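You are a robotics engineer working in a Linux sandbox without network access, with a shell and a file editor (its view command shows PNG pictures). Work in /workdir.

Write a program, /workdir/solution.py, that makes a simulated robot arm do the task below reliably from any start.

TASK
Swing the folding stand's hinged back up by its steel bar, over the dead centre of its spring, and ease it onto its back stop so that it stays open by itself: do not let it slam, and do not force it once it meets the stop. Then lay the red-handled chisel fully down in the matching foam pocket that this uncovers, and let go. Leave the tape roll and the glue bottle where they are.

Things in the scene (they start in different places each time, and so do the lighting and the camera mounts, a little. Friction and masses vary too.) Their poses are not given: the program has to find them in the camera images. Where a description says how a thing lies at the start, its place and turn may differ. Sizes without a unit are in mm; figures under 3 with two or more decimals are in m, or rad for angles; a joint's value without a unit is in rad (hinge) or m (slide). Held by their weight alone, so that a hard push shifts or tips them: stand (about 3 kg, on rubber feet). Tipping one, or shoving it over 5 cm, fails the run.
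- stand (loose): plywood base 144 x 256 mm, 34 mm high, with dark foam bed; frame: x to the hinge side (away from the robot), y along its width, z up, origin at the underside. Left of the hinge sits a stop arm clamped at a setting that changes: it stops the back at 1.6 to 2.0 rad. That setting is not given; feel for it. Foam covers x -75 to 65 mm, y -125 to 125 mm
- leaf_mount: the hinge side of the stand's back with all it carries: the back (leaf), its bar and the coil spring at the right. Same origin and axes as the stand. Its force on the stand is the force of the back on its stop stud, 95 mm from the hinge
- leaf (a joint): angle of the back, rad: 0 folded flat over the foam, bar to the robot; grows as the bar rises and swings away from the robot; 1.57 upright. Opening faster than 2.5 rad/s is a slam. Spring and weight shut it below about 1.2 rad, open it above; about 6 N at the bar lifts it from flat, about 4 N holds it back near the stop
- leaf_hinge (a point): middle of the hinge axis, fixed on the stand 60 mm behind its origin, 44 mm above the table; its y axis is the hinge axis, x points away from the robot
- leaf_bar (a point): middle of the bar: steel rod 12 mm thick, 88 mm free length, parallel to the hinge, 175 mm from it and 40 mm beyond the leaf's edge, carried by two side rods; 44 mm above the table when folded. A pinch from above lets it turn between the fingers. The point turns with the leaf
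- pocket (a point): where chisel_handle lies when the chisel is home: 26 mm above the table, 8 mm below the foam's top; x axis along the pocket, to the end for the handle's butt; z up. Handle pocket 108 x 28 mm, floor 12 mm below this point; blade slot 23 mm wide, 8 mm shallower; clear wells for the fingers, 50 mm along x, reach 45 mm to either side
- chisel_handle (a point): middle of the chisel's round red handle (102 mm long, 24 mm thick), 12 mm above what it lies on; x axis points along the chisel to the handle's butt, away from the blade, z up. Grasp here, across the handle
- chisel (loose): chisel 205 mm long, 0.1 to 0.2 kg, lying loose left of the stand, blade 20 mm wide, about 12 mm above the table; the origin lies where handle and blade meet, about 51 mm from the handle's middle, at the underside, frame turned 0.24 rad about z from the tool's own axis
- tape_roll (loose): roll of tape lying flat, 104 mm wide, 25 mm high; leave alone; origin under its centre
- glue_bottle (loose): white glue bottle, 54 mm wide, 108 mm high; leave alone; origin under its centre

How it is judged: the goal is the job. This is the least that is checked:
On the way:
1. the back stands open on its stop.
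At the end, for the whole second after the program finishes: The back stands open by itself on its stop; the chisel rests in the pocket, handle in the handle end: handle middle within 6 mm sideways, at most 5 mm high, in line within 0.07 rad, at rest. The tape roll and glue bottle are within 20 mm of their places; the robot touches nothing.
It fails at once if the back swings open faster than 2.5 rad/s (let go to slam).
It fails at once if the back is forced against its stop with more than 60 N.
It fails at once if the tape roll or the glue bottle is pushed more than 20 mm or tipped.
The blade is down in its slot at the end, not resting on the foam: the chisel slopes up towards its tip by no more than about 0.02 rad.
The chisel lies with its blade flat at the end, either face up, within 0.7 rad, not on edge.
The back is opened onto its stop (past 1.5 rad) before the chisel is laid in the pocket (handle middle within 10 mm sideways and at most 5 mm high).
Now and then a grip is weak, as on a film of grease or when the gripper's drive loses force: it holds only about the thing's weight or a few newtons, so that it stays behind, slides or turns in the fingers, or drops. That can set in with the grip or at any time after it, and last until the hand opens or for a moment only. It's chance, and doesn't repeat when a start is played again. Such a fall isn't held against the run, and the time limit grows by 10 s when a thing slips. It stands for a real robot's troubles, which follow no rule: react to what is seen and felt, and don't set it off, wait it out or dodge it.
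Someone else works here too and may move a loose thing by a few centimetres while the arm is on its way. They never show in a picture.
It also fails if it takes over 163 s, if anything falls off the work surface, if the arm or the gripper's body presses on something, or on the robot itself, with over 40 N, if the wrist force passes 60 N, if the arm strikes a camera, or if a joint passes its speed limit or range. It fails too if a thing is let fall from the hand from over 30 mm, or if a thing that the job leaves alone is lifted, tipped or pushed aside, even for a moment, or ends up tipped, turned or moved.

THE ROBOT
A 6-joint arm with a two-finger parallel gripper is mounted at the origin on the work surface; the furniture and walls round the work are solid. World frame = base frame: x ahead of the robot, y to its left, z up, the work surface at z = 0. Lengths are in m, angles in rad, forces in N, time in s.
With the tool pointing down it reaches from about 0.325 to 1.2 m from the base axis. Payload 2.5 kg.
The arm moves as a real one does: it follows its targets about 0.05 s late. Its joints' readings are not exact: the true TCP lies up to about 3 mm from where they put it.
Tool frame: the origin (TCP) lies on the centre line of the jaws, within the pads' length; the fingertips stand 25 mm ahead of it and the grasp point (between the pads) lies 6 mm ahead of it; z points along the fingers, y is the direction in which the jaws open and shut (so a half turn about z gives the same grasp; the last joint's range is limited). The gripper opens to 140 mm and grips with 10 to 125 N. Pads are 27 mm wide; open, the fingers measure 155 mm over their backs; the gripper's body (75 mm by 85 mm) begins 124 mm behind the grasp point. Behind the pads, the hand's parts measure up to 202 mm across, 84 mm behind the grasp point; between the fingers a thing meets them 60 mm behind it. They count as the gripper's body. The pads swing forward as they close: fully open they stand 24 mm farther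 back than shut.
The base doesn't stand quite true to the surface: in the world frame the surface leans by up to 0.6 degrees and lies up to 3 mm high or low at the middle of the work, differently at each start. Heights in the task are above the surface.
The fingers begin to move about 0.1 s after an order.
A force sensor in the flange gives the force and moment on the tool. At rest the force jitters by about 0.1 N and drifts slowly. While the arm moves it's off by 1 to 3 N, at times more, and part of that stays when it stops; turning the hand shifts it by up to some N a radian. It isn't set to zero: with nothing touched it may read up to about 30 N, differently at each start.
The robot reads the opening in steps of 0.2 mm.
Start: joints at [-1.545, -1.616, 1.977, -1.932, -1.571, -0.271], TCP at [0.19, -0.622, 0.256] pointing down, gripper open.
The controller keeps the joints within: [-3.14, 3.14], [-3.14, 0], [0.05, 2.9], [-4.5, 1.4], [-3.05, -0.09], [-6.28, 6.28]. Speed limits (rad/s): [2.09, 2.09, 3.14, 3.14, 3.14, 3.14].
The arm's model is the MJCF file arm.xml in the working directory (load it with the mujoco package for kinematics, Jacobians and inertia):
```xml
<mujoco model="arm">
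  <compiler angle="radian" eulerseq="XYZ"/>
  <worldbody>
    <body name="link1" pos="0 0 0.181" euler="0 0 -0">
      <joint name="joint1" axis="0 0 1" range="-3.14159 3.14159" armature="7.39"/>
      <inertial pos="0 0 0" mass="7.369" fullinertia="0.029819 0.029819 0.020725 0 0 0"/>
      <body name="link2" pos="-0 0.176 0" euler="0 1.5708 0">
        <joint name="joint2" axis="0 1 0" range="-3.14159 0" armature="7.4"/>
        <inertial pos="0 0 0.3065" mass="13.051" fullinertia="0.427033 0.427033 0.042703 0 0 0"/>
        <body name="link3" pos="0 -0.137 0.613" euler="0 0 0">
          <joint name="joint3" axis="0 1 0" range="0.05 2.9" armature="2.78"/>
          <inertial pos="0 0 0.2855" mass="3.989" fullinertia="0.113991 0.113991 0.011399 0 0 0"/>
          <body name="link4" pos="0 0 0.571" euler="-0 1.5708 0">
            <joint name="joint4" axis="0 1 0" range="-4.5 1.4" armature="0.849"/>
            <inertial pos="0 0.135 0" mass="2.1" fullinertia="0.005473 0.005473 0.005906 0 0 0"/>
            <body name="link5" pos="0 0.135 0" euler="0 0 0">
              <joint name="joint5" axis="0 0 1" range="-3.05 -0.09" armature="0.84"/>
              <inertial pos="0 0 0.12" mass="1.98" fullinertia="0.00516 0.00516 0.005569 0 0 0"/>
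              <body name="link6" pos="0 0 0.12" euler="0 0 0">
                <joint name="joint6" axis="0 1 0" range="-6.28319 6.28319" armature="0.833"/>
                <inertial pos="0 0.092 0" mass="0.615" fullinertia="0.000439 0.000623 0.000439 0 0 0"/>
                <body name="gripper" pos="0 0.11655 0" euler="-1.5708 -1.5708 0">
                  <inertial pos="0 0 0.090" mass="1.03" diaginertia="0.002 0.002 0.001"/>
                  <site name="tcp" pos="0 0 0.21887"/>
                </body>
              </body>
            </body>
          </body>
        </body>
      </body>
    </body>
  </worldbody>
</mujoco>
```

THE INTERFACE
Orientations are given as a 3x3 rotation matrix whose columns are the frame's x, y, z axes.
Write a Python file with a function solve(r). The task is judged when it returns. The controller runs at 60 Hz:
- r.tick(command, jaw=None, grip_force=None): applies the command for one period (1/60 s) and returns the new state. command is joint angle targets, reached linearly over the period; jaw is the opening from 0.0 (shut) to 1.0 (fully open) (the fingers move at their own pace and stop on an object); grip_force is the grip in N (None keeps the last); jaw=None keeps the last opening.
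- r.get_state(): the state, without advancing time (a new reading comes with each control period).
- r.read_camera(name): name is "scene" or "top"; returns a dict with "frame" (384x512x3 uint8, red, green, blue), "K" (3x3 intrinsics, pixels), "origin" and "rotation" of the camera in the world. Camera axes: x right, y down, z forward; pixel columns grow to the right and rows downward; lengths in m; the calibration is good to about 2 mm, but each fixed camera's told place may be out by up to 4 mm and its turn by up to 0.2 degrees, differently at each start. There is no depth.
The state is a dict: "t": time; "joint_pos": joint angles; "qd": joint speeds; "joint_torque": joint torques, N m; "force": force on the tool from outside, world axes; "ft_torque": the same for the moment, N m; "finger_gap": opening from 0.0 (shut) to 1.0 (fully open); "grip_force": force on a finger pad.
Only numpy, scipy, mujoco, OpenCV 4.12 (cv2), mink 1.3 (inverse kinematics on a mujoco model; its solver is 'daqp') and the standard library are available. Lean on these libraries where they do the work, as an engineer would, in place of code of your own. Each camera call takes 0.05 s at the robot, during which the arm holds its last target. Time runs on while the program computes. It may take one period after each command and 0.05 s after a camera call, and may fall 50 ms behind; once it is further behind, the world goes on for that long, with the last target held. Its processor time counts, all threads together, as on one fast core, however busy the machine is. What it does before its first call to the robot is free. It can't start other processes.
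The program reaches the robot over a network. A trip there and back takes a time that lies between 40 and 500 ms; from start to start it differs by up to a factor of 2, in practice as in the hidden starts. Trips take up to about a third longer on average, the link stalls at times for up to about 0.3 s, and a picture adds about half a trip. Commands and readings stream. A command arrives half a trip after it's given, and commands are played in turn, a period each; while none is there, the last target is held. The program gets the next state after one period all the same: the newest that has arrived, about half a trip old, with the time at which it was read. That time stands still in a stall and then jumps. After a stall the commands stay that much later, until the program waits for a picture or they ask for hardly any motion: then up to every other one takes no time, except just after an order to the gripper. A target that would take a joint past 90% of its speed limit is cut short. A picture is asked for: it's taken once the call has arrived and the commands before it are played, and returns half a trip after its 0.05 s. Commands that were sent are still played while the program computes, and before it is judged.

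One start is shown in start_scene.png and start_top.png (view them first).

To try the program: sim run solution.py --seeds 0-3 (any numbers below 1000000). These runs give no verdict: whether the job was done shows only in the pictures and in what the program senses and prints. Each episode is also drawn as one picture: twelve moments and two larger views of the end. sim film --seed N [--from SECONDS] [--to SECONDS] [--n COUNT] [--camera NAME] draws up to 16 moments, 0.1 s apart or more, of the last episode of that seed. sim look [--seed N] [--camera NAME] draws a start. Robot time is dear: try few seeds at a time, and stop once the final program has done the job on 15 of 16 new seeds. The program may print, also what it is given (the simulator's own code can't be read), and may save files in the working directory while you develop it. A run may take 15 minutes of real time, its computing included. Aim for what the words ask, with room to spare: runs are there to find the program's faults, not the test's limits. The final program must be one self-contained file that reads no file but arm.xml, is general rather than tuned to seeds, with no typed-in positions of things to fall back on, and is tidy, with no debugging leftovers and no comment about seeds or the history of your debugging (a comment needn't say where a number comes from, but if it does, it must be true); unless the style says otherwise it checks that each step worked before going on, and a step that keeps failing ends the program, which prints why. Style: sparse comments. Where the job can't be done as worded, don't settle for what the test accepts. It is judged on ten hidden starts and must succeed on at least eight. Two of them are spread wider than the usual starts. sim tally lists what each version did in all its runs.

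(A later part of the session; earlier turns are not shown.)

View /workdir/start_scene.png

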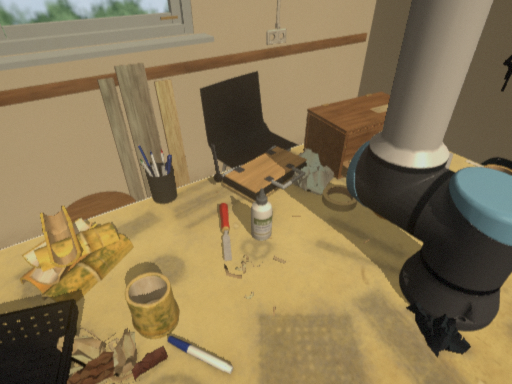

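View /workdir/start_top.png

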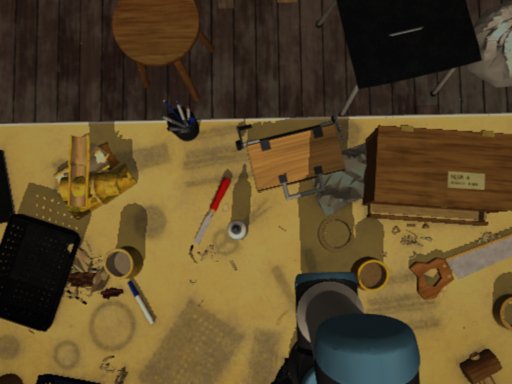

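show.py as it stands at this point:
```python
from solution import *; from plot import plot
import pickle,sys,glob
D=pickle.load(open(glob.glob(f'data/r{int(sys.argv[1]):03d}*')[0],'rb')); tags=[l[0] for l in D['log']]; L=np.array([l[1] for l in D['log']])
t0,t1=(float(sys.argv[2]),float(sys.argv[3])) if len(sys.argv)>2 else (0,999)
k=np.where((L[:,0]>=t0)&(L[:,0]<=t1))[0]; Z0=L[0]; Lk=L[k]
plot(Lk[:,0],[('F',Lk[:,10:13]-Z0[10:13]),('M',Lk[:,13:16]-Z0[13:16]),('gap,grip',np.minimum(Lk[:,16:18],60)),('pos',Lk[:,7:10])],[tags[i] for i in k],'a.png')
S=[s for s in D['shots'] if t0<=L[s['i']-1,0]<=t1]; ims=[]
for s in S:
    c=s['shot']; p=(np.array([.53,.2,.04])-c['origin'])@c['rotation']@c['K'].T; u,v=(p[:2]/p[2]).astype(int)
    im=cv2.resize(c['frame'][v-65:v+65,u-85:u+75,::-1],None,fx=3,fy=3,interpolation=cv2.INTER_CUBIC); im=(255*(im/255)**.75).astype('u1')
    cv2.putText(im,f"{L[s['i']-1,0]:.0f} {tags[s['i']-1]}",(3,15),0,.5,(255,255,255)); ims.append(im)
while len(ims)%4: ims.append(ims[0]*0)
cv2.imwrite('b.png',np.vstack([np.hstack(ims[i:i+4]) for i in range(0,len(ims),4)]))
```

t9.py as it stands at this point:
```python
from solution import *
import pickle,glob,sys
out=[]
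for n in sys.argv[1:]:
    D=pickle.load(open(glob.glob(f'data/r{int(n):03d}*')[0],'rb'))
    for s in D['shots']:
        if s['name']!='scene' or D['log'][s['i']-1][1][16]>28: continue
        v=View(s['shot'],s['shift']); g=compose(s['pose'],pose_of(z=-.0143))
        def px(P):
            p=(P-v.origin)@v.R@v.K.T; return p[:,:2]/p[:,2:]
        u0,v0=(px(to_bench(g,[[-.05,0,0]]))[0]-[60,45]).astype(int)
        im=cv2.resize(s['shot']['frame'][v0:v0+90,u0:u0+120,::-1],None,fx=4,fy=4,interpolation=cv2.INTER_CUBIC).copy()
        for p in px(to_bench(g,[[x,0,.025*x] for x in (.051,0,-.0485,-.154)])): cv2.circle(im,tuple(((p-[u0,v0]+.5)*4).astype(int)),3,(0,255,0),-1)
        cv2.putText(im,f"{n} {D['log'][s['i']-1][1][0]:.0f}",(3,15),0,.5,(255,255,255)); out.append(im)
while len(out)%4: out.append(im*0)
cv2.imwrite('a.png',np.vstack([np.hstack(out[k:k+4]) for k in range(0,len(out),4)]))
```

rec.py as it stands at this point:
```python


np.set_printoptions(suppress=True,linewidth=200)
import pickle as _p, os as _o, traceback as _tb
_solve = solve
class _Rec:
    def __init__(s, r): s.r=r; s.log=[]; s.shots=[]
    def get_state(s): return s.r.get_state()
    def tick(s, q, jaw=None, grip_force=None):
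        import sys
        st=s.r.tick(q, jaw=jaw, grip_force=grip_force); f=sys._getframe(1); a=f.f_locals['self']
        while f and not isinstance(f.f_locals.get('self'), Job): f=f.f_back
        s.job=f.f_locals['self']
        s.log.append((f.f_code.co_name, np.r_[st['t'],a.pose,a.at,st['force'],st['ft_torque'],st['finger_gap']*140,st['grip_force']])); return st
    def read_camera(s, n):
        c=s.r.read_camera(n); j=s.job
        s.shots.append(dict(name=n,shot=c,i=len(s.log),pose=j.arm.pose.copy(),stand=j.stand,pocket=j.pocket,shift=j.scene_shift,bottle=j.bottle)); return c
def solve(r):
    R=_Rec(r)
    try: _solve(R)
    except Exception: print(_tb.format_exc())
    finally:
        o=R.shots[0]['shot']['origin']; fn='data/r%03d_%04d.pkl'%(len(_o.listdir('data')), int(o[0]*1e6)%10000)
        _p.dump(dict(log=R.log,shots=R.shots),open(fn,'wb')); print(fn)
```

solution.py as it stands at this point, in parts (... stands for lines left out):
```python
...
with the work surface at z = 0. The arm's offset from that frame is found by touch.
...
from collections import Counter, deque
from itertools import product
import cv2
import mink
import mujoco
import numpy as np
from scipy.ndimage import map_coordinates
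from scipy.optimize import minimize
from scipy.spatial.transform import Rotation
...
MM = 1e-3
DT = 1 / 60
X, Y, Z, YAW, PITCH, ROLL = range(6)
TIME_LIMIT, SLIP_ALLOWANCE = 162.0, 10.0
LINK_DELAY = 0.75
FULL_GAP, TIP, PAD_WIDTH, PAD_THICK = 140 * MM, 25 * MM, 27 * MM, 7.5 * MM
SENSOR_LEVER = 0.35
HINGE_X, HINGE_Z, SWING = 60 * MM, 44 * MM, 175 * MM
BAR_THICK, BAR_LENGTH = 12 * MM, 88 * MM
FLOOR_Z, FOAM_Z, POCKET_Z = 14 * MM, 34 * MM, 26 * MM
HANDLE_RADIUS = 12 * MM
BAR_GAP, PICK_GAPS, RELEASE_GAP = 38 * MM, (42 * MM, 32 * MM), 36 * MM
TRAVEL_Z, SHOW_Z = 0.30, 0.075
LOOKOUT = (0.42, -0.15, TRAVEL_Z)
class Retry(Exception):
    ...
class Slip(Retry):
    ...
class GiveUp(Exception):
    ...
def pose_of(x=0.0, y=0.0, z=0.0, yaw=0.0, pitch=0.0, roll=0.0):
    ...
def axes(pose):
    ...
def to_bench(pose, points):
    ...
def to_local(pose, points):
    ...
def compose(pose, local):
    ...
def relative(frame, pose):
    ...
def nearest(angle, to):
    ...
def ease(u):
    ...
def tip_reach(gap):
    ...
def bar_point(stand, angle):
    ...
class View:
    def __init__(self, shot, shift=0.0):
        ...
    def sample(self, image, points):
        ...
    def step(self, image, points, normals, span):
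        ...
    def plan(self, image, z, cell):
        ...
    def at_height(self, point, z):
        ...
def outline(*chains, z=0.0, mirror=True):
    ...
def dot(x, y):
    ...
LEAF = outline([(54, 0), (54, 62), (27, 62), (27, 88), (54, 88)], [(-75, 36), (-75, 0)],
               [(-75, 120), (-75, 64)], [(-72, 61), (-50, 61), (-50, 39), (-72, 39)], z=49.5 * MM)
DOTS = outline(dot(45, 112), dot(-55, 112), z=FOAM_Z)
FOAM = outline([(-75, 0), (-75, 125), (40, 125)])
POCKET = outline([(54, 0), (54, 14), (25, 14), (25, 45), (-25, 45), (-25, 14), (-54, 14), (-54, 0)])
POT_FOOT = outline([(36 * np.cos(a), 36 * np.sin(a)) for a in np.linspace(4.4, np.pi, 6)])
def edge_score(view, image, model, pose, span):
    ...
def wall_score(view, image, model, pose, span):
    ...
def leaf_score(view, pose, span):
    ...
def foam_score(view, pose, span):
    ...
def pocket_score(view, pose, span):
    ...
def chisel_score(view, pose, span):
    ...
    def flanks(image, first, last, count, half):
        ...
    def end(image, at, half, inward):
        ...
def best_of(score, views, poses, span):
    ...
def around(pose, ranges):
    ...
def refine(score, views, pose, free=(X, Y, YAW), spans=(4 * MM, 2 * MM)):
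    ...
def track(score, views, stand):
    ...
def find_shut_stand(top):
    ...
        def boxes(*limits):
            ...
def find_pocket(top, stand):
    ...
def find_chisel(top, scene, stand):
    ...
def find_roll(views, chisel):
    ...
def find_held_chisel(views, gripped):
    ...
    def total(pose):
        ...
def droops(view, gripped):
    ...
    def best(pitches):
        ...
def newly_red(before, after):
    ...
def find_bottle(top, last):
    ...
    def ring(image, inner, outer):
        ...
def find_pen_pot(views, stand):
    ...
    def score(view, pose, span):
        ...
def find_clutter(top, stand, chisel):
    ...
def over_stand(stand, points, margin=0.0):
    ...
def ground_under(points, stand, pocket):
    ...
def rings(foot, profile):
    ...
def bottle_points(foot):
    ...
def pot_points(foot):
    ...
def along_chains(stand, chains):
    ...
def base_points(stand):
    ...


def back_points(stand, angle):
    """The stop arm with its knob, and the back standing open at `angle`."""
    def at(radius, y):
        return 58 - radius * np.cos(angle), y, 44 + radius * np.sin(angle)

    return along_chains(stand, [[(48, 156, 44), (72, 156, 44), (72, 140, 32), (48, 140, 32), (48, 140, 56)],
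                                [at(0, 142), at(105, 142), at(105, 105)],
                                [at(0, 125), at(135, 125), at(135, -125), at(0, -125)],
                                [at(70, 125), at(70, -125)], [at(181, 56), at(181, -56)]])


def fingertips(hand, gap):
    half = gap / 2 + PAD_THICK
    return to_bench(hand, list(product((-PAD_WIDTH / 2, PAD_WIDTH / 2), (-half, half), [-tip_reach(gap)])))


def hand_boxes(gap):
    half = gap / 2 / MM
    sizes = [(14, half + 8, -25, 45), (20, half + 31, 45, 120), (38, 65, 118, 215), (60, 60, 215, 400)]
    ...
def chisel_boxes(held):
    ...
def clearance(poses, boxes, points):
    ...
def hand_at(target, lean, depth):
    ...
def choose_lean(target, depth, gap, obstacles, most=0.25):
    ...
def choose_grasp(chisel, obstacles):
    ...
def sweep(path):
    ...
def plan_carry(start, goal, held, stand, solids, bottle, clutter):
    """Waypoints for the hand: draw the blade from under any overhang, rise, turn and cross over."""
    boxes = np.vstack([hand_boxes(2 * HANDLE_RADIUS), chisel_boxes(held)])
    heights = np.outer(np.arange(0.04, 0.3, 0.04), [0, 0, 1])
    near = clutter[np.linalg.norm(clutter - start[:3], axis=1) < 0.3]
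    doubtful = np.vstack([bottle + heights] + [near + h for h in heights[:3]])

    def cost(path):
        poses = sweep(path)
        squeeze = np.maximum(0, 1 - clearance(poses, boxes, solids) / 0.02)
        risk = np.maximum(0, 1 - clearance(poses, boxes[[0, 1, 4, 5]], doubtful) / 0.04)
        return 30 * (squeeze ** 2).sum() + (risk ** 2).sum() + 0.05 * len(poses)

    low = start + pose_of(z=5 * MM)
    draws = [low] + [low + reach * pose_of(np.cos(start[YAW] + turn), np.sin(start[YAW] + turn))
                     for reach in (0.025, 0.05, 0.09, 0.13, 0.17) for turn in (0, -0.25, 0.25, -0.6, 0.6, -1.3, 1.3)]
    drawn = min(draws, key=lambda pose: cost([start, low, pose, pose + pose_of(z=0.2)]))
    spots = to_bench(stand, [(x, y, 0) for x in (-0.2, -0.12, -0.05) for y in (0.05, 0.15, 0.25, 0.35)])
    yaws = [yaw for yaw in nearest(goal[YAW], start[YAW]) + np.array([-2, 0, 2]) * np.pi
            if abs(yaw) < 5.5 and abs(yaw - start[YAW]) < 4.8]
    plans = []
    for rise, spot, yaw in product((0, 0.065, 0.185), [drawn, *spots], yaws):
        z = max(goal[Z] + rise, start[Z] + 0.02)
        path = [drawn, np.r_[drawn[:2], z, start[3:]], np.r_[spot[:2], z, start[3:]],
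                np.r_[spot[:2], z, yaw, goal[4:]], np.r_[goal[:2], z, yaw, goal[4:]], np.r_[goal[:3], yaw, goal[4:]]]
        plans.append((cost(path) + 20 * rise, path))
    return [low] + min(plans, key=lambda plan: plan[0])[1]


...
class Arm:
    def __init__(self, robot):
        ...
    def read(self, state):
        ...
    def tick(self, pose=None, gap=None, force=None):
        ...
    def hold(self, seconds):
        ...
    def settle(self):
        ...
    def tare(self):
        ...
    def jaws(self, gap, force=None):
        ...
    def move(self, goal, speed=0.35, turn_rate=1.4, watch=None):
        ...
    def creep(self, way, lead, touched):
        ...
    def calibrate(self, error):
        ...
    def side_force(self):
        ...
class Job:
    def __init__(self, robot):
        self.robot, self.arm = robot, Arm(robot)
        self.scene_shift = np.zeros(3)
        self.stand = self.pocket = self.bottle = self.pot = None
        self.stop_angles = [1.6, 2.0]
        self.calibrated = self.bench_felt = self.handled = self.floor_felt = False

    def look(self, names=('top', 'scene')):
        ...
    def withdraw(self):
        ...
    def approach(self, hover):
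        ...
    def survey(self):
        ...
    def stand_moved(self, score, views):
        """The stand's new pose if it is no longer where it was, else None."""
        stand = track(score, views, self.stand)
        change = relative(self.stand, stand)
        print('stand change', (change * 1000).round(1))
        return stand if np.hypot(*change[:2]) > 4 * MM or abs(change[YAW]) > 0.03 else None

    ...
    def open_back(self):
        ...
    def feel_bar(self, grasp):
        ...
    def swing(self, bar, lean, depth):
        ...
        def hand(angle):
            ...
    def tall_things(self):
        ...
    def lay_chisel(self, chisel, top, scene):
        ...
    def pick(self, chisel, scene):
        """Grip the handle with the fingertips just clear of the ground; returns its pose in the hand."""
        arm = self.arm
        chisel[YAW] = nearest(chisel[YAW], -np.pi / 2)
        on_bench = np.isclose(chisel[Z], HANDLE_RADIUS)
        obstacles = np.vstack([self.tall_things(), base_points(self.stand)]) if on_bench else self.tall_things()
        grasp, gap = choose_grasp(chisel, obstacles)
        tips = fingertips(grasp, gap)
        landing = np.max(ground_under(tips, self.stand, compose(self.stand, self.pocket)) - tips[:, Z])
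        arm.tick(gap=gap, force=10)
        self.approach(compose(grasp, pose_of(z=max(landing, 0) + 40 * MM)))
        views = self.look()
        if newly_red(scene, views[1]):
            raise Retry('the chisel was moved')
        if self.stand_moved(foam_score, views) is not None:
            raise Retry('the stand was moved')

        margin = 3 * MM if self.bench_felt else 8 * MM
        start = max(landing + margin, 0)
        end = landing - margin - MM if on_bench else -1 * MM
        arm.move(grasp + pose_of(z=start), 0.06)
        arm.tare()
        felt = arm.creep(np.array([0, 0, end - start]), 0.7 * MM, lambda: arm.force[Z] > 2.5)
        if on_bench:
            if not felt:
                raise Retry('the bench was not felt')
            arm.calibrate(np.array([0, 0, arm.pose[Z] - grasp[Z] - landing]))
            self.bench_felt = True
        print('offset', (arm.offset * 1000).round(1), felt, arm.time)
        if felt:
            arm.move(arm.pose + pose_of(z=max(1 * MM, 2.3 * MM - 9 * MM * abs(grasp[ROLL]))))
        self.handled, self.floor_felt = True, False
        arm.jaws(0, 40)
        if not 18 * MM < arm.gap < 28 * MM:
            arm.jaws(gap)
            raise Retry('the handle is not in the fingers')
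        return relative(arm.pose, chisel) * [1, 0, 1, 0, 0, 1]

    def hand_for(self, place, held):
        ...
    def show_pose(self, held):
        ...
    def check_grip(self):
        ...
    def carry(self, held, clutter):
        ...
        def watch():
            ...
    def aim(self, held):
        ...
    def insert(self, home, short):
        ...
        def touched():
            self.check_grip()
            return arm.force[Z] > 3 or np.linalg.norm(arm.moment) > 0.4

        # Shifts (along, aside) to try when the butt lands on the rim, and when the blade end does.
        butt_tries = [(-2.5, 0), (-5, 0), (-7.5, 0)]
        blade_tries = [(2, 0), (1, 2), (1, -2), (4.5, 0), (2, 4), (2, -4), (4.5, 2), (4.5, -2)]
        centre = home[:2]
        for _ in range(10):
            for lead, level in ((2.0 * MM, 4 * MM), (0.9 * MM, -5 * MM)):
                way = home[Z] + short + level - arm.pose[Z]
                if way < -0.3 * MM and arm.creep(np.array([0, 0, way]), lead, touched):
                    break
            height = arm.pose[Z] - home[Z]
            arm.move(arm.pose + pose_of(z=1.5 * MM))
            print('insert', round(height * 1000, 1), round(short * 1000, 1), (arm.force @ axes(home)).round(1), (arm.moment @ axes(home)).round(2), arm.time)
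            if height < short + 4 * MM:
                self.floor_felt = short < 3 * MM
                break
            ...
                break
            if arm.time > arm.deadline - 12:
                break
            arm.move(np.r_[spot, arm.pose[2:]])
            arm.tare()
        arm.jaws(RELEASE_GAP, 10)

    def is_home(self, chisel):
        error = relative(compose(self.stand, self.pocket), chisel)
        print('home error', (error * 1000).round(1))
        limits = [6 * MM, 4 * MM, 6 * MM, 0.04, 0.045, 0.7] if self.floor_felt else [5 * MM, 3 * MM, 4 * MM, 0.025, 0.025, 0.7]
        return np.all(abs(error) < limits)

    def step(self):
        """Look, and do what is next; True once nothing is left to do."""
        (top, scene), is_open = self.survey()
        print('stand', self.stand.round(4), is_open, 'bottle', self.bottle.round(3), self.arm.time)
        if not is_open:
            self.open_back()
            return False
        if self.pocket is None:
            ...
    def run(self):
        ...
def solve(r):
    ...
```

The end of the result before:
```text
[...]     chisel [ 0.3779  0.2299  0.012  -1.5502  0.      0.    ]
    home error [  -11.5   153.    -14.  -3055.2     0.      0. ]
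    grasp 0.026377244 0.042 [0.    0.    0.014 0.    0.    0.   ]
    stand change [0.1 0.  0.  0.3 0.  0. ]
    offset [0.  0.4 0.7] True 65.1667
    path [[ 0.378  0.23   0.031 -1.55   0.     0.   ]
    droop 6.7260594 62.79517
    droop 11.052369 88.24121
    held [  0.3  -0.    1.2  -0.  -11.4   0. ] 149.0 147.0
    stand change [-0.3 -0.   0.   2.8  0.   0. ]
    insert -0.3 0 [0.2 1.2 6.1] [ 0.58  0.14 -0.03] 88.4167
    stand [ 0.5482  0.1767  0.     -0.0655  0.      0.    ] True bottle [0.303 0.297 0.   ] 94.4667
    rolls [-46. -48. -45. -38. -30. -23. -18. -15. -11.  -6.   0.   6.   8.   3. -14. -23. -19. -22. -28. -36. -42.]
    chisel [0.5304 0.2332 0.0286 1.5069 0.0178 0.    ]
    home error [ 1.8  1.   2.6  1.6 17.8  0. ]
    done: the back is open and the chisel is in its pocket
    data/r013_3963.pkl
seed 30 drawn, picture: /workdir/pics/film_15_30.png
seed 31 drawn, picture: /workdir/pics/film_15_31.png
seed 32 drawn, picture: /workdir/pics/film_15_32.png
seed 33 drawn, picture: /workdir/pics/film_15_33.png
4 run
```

```bash
cd /workdir; python show.py 14 50 66; cp a.png a1.png;  python show.py 10 48 75; cp a.png a2.png; python t9.py 10 12 14; python -c "
import cv2,numpy as np
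cv2.imwrite('b.png',np.vstack([cv2.imread('a1.png')[:690],cv2.imread('a2.png')[:690]]))"; sim film --seed 32 --from 52 --to 64 --n 12 --camera top
```

View /workdir/a.png

View /workdir/b.png

```text
picture: /workdir/pics/part_0_32.png
```

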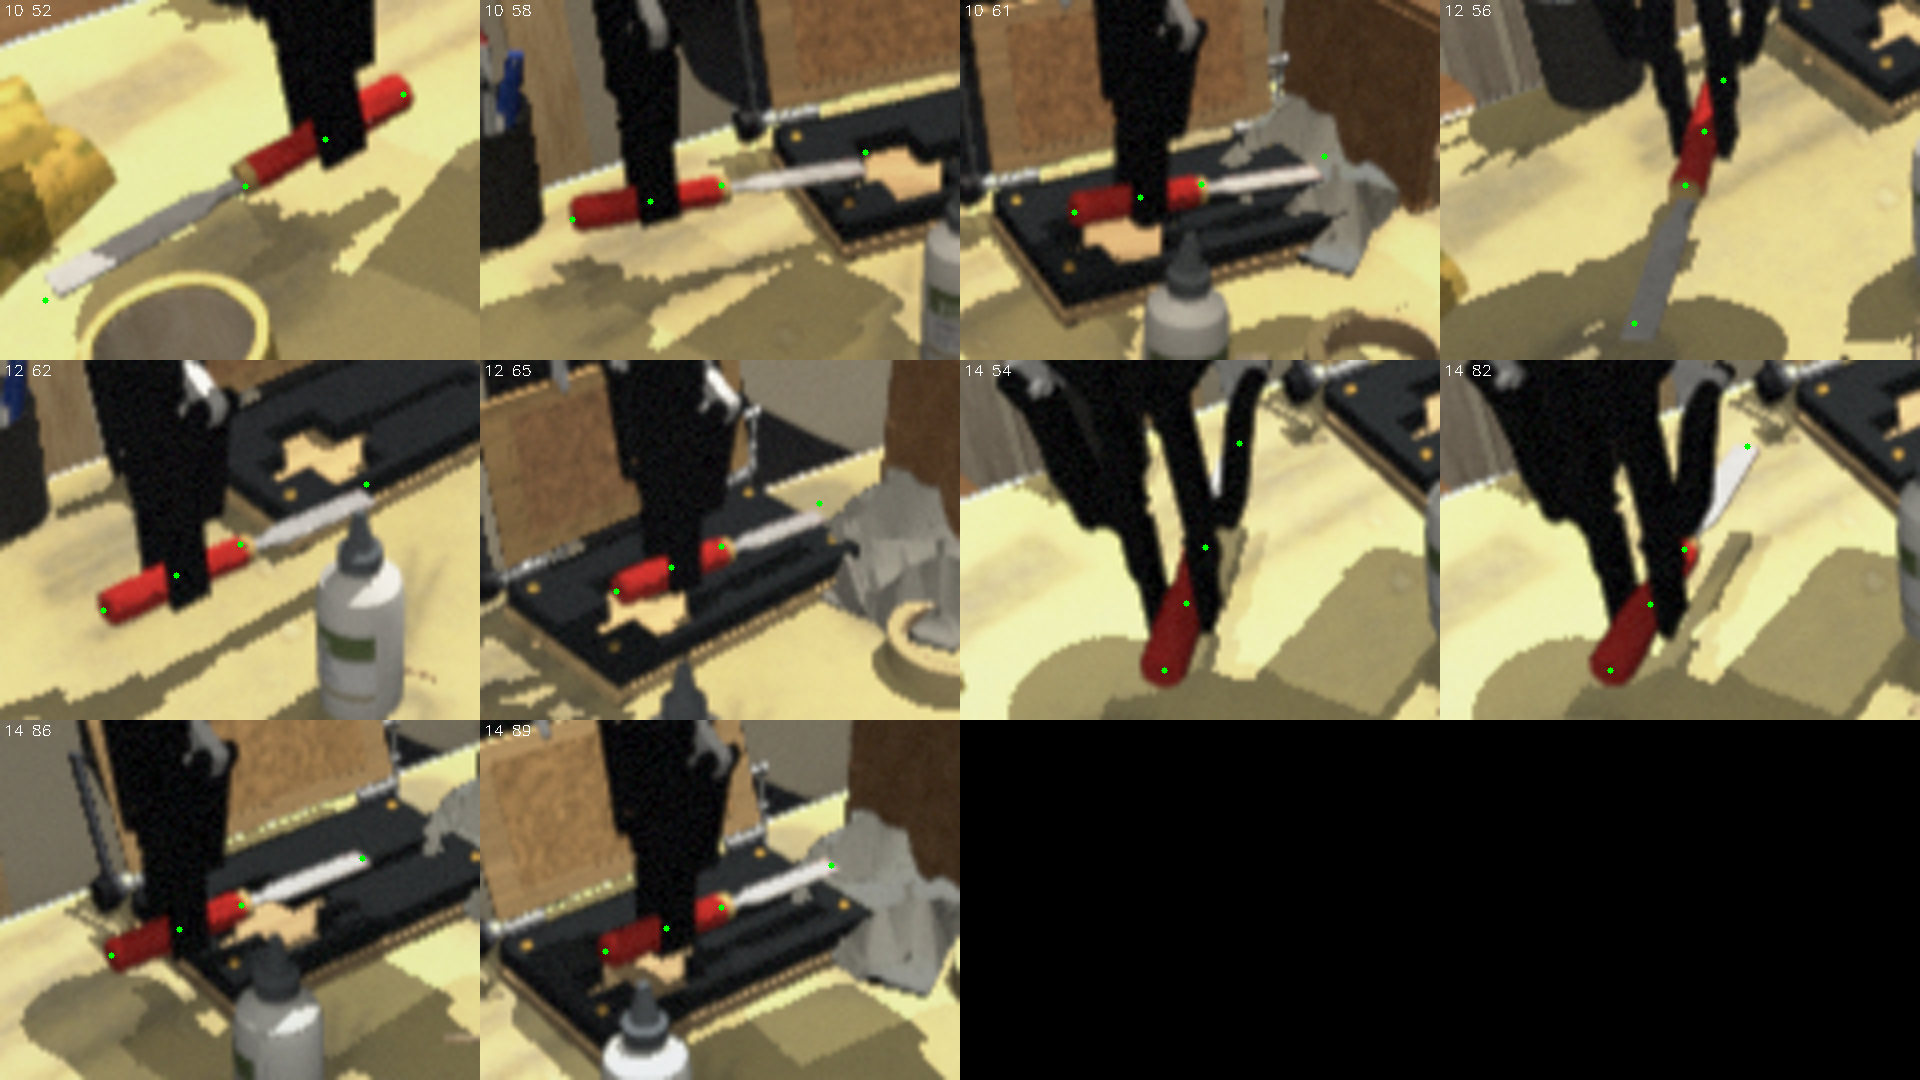

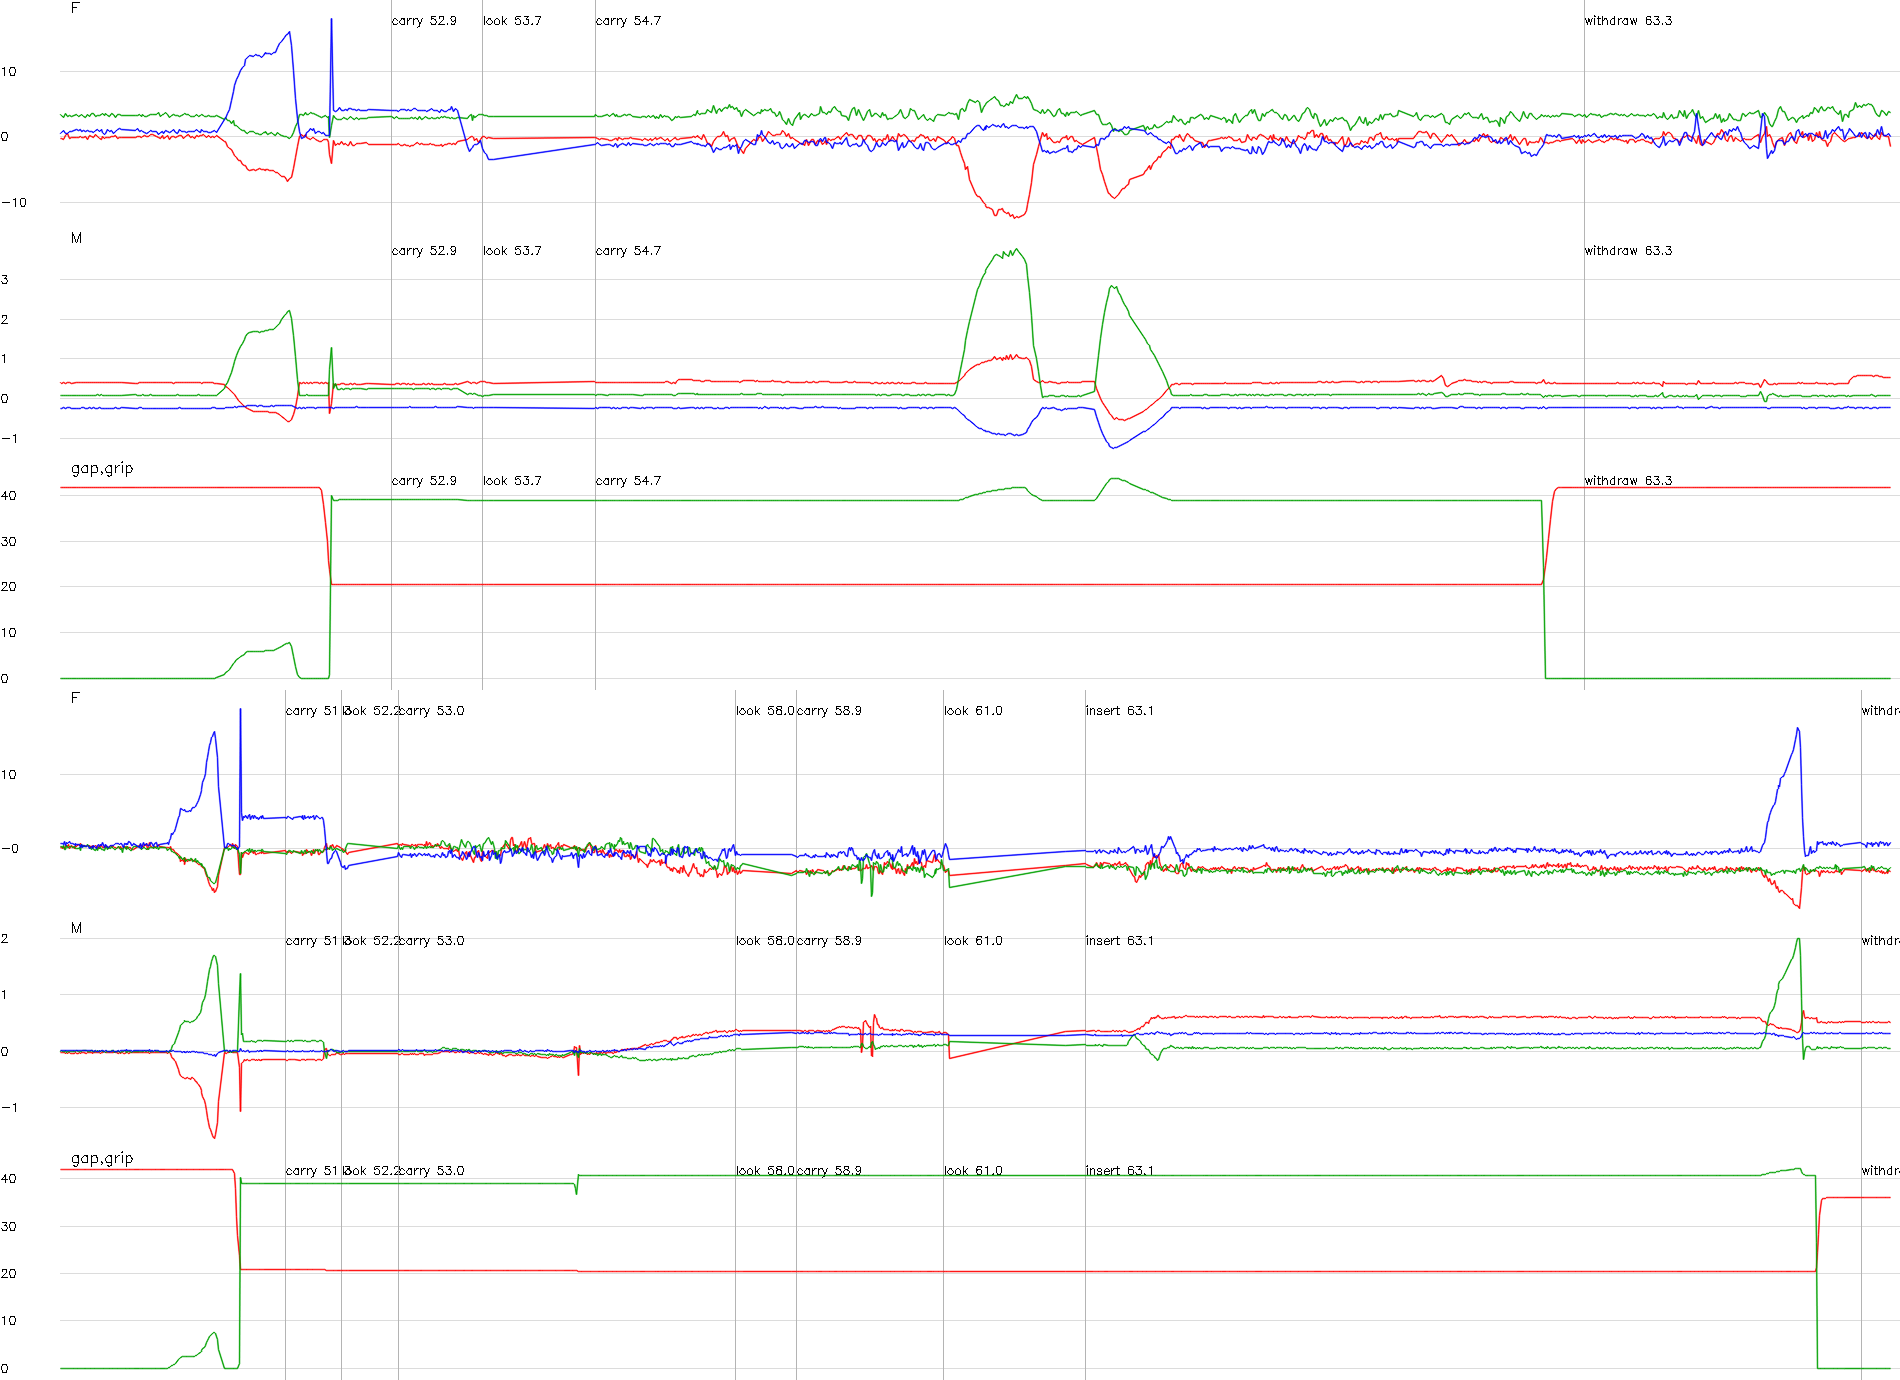

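```bash
cd /workdir; cat > t11.py <<'E'
from solution import *
import pickle,glob
np.set_printoptions(suppress=True,linewidth=200)
D=pickle.load(open(glob.glob('data/r014*')[0],'rb')); L=np.array([l[1] for l in D['log']]); st=D['shots'][-1]['stand']
for l in L[(L[:,0]>56.8)&(L[:,0]<59.5)][::10]:
    p=np.r_[l[7:10],l[4:7]]; print(l[0].round(2),(to_local(st,to_bench(p,[[0,0,0],[-.154,0,-.018]]))*1000).round().ravel(),l[14].round(1))
E
python t11.py
```

View /workdir/pics/part_0_32.png

```text
56.82 [-98. 200.  89.  24. 106.  71.] 0.1
57.02 [-89. 172.  89.  33.  78.  71.] 0.1
57.15 [-84. 156.  89.  38.  62.  71.] 0.1
57.32 [-77. 134.  89.  45.  40.  71.] 0.1
57.5 [-70. 113.  89.  52.  19.  71.] 0.1
57.65 [-65.  97.  89.  57.   3.  71.] 0.1
57.83 [-59.  79.  89.  61. -17.  71.] 0.3
58.03 [-55.  64.  88.  52. -46.  70.] 2.9
58.17 [-53.  57.  88.  48. -59.  70.] 3.7
58.32 [-52.  52.  88.  61. -53.  70.] 3.7
58.51 [-51.  50.  88.  70. -44.  70.] 1.4
58.7 [-50.  50.  89.  72. -44.  71.] 0.1
58.79 [-50.  50.  89.  72. -44.  71.] 0.1
58.93 [-50.  50.  89.  72. -44.  71.] 0.1
59.19 [-51.  50.  88.  71. -44.  70.] 2.9
59.27 [-51.  50.  88.  71. -44.  70.] 2.6
```

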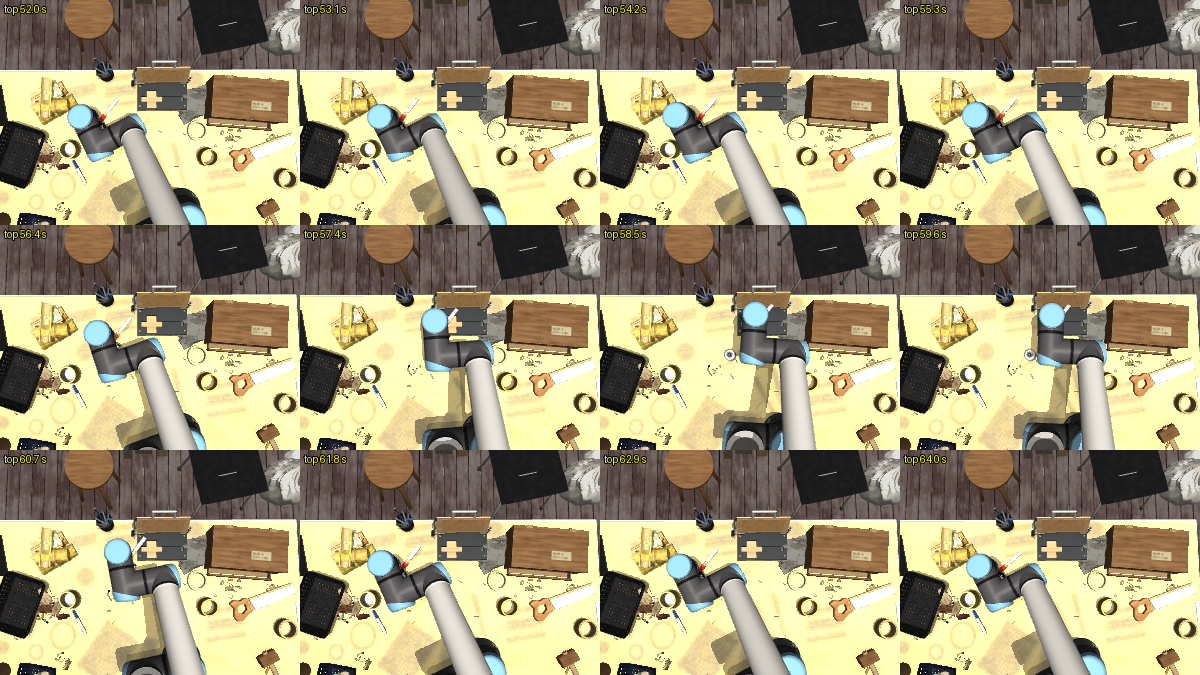

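```bash
cd /workdir; python - <<'E'
s=open('solution.py').read()
def rep(a,b):
    global s
    assert s.count(a)==1,(a,s.count(a)); s=s.replace(a,b)
def between(a,b,new):
    global s
    i=s.index(a); j=s.index(b,i) if b else len(s); s=s[:i]+new+s[j:]
between("    return along_chains(stand, [[(48, 156, 44)","\n\ndef fingertips",'''    board = [[at(radius, 125), at(radius, -125)] for radius in range(0, 136, 15)]
    bar = [at(135, 56), at(181, 56), at(181, -56), at(135, -56)]
    knob = [(48, 156, 44), (72, 156, 44), (72, 140, 32), (48, 140, 32), (48, 140, 56)]
    return along_chains(stand, [*board, bar, knob, [at(0, 142), at(105, 142), at(105, 105)]])
''')
rep("plans.append((cost(path) + 20 * rise, path))","turns_over_stand = over_stand(stand, to_bench(path[3], [(0, 0, 0), (-0.15, 0, 0)])).any()\n        plans.append((cost(path) + 20 * rise + 0.5 * turns_over_stand, path))")
rep("for y in (0.05, 0.15, 0.25, 0.35)]","for y in (0.05, 0.14, 0.22, 0.3)]")
between("    def is_home","    def step",'''    def is_home(self, chisel):
        """The heights allow for the pocket's walls, which hide the chisel's underside from the camera."""
        error = relative(compose(self.stand, self.pocket), chisel)
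        butt, tip = to_bench(error, [(51 * MM, 0, 0), (-154 * MM, 0, 0)])
        print('home error', (error * 1000).round(1), (butt * 1000).round(1), (tip * 1000).round(1))
        return (abs(error[X]) < 6 * MM and abs(error[Y]) < 4 * MM and abs(error[YAW]) < 0.04
                and abs(error[ROLL]) < 0.65 and butt[Z] < 11 * MM and tip[Z] < 9 * MM)

''')
rep("self.handled = self.floor_felt = False","self.handled = False")
rep("self.handled, self.floor_felt = True, False","self.handled = True")
rep("                self.floor_felt = short < 3 * MM\n","")
open('solution.py','w').write(s)
E
cat > t12.py <<'E'
from solution import *
import solution,pickle,glob,time,io,contextlib
np.set_printoptions(suppress=True,linewidth=200)
for f in sorted(glob.glob('data/r*')):
    D=pickle.load(open(f,'rb')); S=D['shots']; L=np.array([l[1] for l in D['log']]); tags=np.array([l[0] for l in D['log']])
    pk={}
    for t in ('feel_bar','swing','pick','insert'):
        k=np.flatnonzero(tags==t)
        if len(k): pk[t]=round(float(np.linalg.norm(L[k,10:13]-np.median(L[k[:20],10:13],0),axis=1).max()))
    i=[k for k,s in enumerate(S) if s['pocket'] is not None][0]; top,sc=View(S[i-2]['shot']),View(S[i-1]['shot'],S[i]['shift']); st=S[i]['stand']; b=S[i]['bottle']
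    with contextlib.redirect_stdout(io.StringIO()):
        ch=find_chisel(top,sc,st); ch[YAW]=nearest(ch[YAW],-np.pi/2); pot=find_pen_pot([top,sc],st)
        ob=np.vstack([bottle_points(b),pot_points(pot),back_points(st,1.7),base_points(st)]); t=time.time()
        h,g=choose_grasp(ch,ob); held=relative(h,ch)
        path=plan_carry(h,hand_at(compose(st,pose_of(-.05,.053,SHOW_Z,np.pi/2)),0,.014),held,st,ob,b,find_clutter(top,st,ch))
    c=clearance(sweep(path[2:]),np.vstack([hand_boxes(.024),chisel_boxes(held)]),ob).min()
    print(f,pk,round(c*1000),to_local(st,path[4][:3])[0].round(2),round(time.time()-t,1), newly_red(sc,View(S[i+1]['shot'])),[newly_red(sc,View(s['shot'])) for s in S[i+2:] if s['name']=='scene' and s['pose'][2]>.29])
E
python t12.py
cat > faults.py <<'E'

FAULTS = {}
_tick0 = _Rec.tick
def _ftick(s, q, jaw=None, grip_force=None):
    F=FAULTS
    if s.log:
        tag=s.log[-1][0]; n=F.setdefault('n',{}); n[tag]=n.get(tag,0)+1
        for (t,k,dur,gap) in F.get('open',[]):
            if tag==t and n[tag]==k: F['left']=dur; jaw=gap/140; print('FAULT',t,s.log[-1][1][:4].round(3))
        if 'left' in F:
            F['left']-=1
            if F['left']<0: del F['left']; jaw=0.0
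    return _tick0(s,q,jaw,grip_force)
_insert0=Job.insert
def _finsert(self, home, short):
    if FAULTS.get('bias'):
        b=FAULTS['bias'].pop(0); home=compose(home,pose_of(b[0]*MM,b[1]*MM)); print('FAULT bias',b)
    return _insert0(self,home,short)
Job.insert=_finsert
_Rec.tick=_ftick
E
python - <<'E'
s=open('/workdir/rec.py').read()
s=s.replace("f=sys._getframe(1); a=f.f_locals['self']","f=sys._getframe(1)\n        while 'self' not in f.f_locals: f=f.f_back\n        a=f.f_locals['self']")
open('/workdir/rec.py','w').write(s)
E
cat > fr.sh <<'E'
# usage: fr.sh seed "dict"
(cat solution.py rec.py faults.py; echo "FAULTS.update($2)") > dev_$1.py
sim run dev_$1.py --seeds $1 | grep -v -e ' pot \[' -e 'scores' -e '^ *\[ ' -e 'stand change' -e ' pocket \['
E
```

```text
data/r003_9553.pkl {'feel_bar': 11, 'swing': 17, 'pick': 26, 'insert': 13} 26 [-0.05  0.3   0.09] 0.6 False []
data/r004_5366.pkl {'feel_bar': 21, 'swing': 13, 'pick': 12, 'insert': 12} 29 [-0.2   0.14  0.09] 0.9 False []
data/r005_1164.pkl {'feel_bar': 18, 'swing': 16, 'pick': 10} 29 [-0.12  0.3   0.09] 0.5 False []
data/r006_5584.pkl {'feel_bar': 12, 'swing': 15, 'pick': 37, 'insert': 7} 29 [-0.12  0.22  0.09] 0.5 False [np.True_, np.True_, np.True_, np.True_]
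data/r007_8839.pkl {'feel_bar': 12, 'swing': 13, 'pick': 15} 29 [-0.12  0.3   0.09] 1.1 False [np.False_, np.False_, np.False_]
data/r008_1164.pkl {'feel_bar': 15, 'swing': 14, 'pick': 17, 'insert': 20} 29 [-0.12  0.3   0.09] 0.5 False [np.True_]
data/r009_5584.pkl {'feel_bar': 11, 'swing': 15, 'pick': 25, 'insert': 18} 29 [-0.12  0.22  0.09] 0.5 False [np.True_]
data/r010_8839.pkl {'feel_bar': 12, 'swing': 13, 'pick': 19, 'insert': 18} 29 [-0.12  0.3   0.09] 1.1 False [np.True_]
data/r011_8786.pkl {'feel_bar': 18, 'swing': 19, 'pick': 17, 'insert': 17} 28 [-0.12  0.05  0.09] 1.0 False [np.True_]
data/r012_0135.pkl {'feel_bar': 12, 'swing': 14, 'pick': 21, 'insert': 17} 19 [-0.05  0.3   0.09] 1.1 False [np.True_]
data/r013_3963.pkl {'feel_bar': 10, 'swing': 17, 'pick': 34, 'insert': 16} 28 [-0.12  0.05  0.09] 0.8 False [np.True_]
data/r014_9926.pkl {'feel_bar': 8, 'swing': 14, 'pick': 19, 'insert': 17} 18 [-0.12  0.3   0.09] 0.5 False [np.True_, np.True_]
```

```bash
cd /workdir; sed -i 's/end - start\]), 0.7 \* MM/end - start]), 0.6 * MM/' solution.py
bash fr.sh 40 "dict(open=[('swing',90,20,15),('carry',150,20,26)])" > o40 &
sleep 5; bash fr.sh 41 "dict(open=[('carry',130,9,22.6)],bias=[(5,0)])" > o41 &
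sleep 5; bash fr.sh 42 "dict(open=[('insert',1,20,26)],bias=[(0,0),(0,3.5)])" > o42 & wait; cat o40 o41 o42
```

```text
seed 40: ran (106.21 s, 3.62 s of it while the program computed)
  peaks (forces smoothed over 0.04 s; joint_speed as a share of its limit): {'wrist_N': 24.8, 'joint_speed': 0.52}
  printed:
    stand [0.5321 0.0743 0.     0.0442 0.     0.    ] False bottle [0.327 0.264 0.   ] 1.9333
    offset [6.  5.3 0. ] 23.3167
    FAULT swing [25.942  0.422  0.069  0.094]
    the back met its stop at 1.82 rad
    stand [0.5436 0.0744 0.     0.0457 0.     0.    ] True bottle [0.327 0.264 0.   ] 38.075
    rolls [-100. -102. -102.  -97.  -88.  -73.  -53.  -32.  -14.   -3.    0.    0.   -1.   -2.   -5.  -11.  -22.  -38.  -58.  -78.  -93.]
    chisel [ 0.4233  0.3015  0.012  -0.9563  0.      0.    ]
    home error [  180.5    89.5   -14.  -2572.7     0.      0. ] [137.6  62.  -14. ] [310.3 172.4 -14. ]
    grasp 0.022281475 0.042 [0.    0.    0.014 0.    0.    0.   ]
    offset [6.  5.3 2.2] True 52.4917
    path [[ 0.447  0.31   0.031 -0.956  0.     0.   ]
    droop 39.02586 101.98706
    FAULT carry [57.533  0.478  0.178  0.089]
    59 s: the chisel slipped from the fingers
    stand [0.5436 0.0745 0.     0.0458 0.     0.    ] True bottle [0.327 0.264 0.   ] 63.3167
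    rolls [-34. -19.  -2.  10.  14.  13.   8.   3.  -0.  -2.   0.   4.  12.  20.  24.  17.  -0. -21. -37. -43. -42.]
    chisel [ 0.402   0.0748  0.012  -0.5977  0.      0.6   ]
    home error [  -45.1   121.2   -14.  -2214.3     0.    600. ] [-75.7  80.4 -14. ] [ 47.4 244.4 -14. ]
    grasp 0.035305724 0.042 [ 0.     0.005  0.013  0.     0.    -0.35 ]
    offset [6.  5.3 2.8] True 73.8917
    path [[ 0.392  0.048  0.036 -0.598  0.     0.25 ]
    droop 15.595893 82.920296
    droop 28.3142 67.47953
    held [-0.5 -0.   3.1  1.3  4.3  0. ] 125.0 106.0
    insert 12.4 0 [0.  0.4 0.5] [ 0.27  0.07 -0.09] 90.725
    peak [ 0.2 -1.2  1.9]
    insert 1.2 0 [ 1.2 -1.   3.4] [-0.13  0.06  0.03] 98.2
    stand [0.5436 0.0743 0.     0.0457 0.     0.    ] True bottle [0.327 0.264 0.   ] 104.0917
    rolls [-26. -27. -26. -22. -17. -13. -11.  -9.  -6.  -3.   0.   2.   1.  -5. -15. -26. -24. -22. -21. -21. -23.]
    chisel [0.5202 0.1256 0.0309 1.6276 0.0078 0.    ]
    home error [ 0.4  0.8  4.9 11.2  7.8 -0. ] [51.4  1.4  4.5] [-153.6   -0.9    6.1]
    done: the back is open and the chisel is in its pocket
    data/r016_4689.pkl
seed 40 drawn, picture: /workdir/pics/film_16_40.png
1 run
seed 41: stopped at 71.08 s: the force at the wrist passed 60 N (71.08 s, 2.06 s of it while the program computed)
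  peaks (forces smoothed over 0.04 s; joint_speed as a share of its limit): {'wrist_N': 60.9, 'joint_speed': 0.64}; upsets: ['stand was moved 15 mm at 5.6 s']
  printed:
    stand [0.5386 0.0684 0.     0.1732 0.     0.    ] False bottle [0.384 0.273 0.   ] 1.8833
    8 s: the stand was moved
    stand [0.5399 0.0534 0.     0.1726 0.     0.    ] False bottle [0.384 0.273 0.   ] 13.1167
    offset [3.1 0.2 0. ] 31.975
    the back met its stop at 1.94 rad
    stand [0.5393 0.0528 0.     0.1735 0.     0.    ] True bottle [0.384 0.273 0.   ] 47.5583
    rolls [-48. -38. -27. -18. -10.  -5.  -3.  -2.  -1.  -0.   0.  -1.  -6. -16. -29. -43. -54. -61. -62. -60. -55.]
    chisel [0.4977 0.3466 0.012  2.3421 0.     0.    ]
    home error [243.3 -29.6 -14.  597.8   0.    0. ] [285.4  -0.9 -14. ] [ 116.  -116.2  -14. ]
    grasp 0.054038133 0.042 [0.    0.    0.014 0.    0.    0.   ]
    offset [3.1 0.2 1.5] True 63.7083
    path [[ 0.48   0.364  0.031 -3.941  0.     0.   ]
    droop 17.142786 63.381207
    droop 13.244009 83.26323
    FAULT carry [69.392  0.48   0.361  0.089]
    data/r015_0191.pkl
seed 41 drawn, picture: /workdir/pics/film_17_41.png
1 run
seed 42: ran (138.1 s, 4.41 s of it while the program computed)
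  peaks (forces smoothed over 0.04 s; joint_speed as a share of its limit): {'wrist_N': 23.46, 'joint_speed': 0.61}
  printed:
    stand [0.588  0.0548 0.     0.2009 0.     0.    ] False bottle [0.36  0.213 0.   ] 1.4667
    offset [-0.2  3.1  0. ] 21.6833
    the back met its stop at 1.91 rad
    stand [0.5883 0.0549 0.     0.1972 0.     0.    ] True bottle [0.36  0.213 0.   ] 36.4833
    rolls [-53. -53. -49. -41. -29. -20. -13.  -8.  -4.  -1.   0.  -4. -13. -28. -46. -64. -70. -70. -63. -57. -53.]
    chisel [0.5018 0.3898 0.012  1.6391 0.     0.    ]
    home error [ 292.    -1.3  -14.  -128.9    0.     0. ] [342.6  -7.8 -14. ] [139.3  18.5 -14. ]
    grasp 0.06457799 0.042 [0.    0.    0.014 0.    0.    0.   ]
    offset [-0.2  3.1  5.1] True 48.7167
    path [[ 0.502  0.39   0.031 -4.644  0.     0.   ]
    droop 16.585543 97.998764
    droop 21.773651 92.04097
    held [ -1.2  -0.    4.1  -0.  -23.4  -0. ] 110.0 99.0
    FAULT bias (0, 0)
    FAULT insert [58.308  0.529  0.097  0.089]
    59 s: the chisel slipped from the fingers
    stand [0.5882 0.055  0.     0.197  0.     0.    ] True bottle [0.36  0.213 0.   ] 63.625
    rolls [ 0.  0.  0.  0.  0.  0. -0. -0. -0. -0.  0.  0.  0.  0.  0. -0. -1. -1. -1. -1. -0.]
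    chisel [0.4227 0.0686 0.012  1.9965 0.     0.    ]
    home error [ -7.5 139.1 -14.  228.7   0.    0. ] [ 42.1 150.6 -14. ] [-157.5  104.2  -14. ]
    grasp 0.046281908 0.042 [0.    0.    0.014 0.    0.    0.   ]
    offset [-0.2  3.1  3. ] True 75.6083
    path [[ 0.423  0.069  0.031 -4.287  0.     0.   ]
    droop 32.303967 40.106594
    droop 30.454458 28.646606
    held [ -1.7  -0.    0.8  -0.  -50.2   0. ] 45.0 42.0
    FAULT bias (0, 3.5)
    insert 14.2 0 [ 0.  -2.4  0.3] [-0.88 -0.01 -0.09] 88.1333
    peak [-0.4 -3.4 -1.4]
    insert 6.5 0 [0.7 1.1 5.2] [ 0.23  0.02 -0.03] 92.8333
    peak [1.6 1.9 8.5]
    insert 6.3 0 [0.7 0.9 5.6] [ 0.34 -0.06 -0.08] 95.7667
    peak [1.6 1.6 7.9]
    insert 8.2 0 [-0.7  0.7  3.3] [0.3  0.47 0.08] 99.3917
    peak [-0.6  0.9  4.1]
    insert 6.5 0 [0.5 0.7 6.7] [ 0.32  0.07 -0.07] 103.6667
    peak [1.2 1.1 8.8]
    insert 7.9 0 [0.4 1.8 5.7] [ 0.75 -0.29  0.05] 107.2833
    peak [1.1 2.8 7.2]
    insert 10.1 0 [-1.9  1.7  3.5] [0.49 0.5  0.03] 111.85
    peak [-1.6  2.1  4.3]
    insert 6.8 0 [2.  2.1 6.2] [ 0.89 -0.22  0.02] 117.4583
    peak [2.9 3.9 9.9]
    insert 8.3 0 [0.3 1.8 3.9] [ 0.6  -0.12  0.18] 122.075
    peak [0.2 1.8 4.6]
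    insert 9.2 0 [ 0.4 -1.4  2. ] [-0.47 -0.3  -0.07] 126.775
    peak [ 1.2 -3.2 -1.9]
    stand [0.5874 0.0554 0.     0.2033 0.     0.    ] True bottle [0.36  0.213 0.   ] 136.0167
    rolls [-41. -41. -38. -31. -23. -18. -15. -12.  -9.  -5.   0.   4.   4.  -2. -15. -35. -37. -35. -34. -35. -38.]
    chisel [0.5537 0.1062 0.0307 1.7769 0.0114 0.    ]
    home error [ 3.3  2.3  4.7  2.8 11.4 -0. ] [54.3  2.4  4.1] [-150.7    1.8    6.4]
    done: the back is open and the chisel is in its pocket
    data/r017_5574.pkl
seed 42 drawn, picture: /workdir/pics/film_18_42.png
1 run
```

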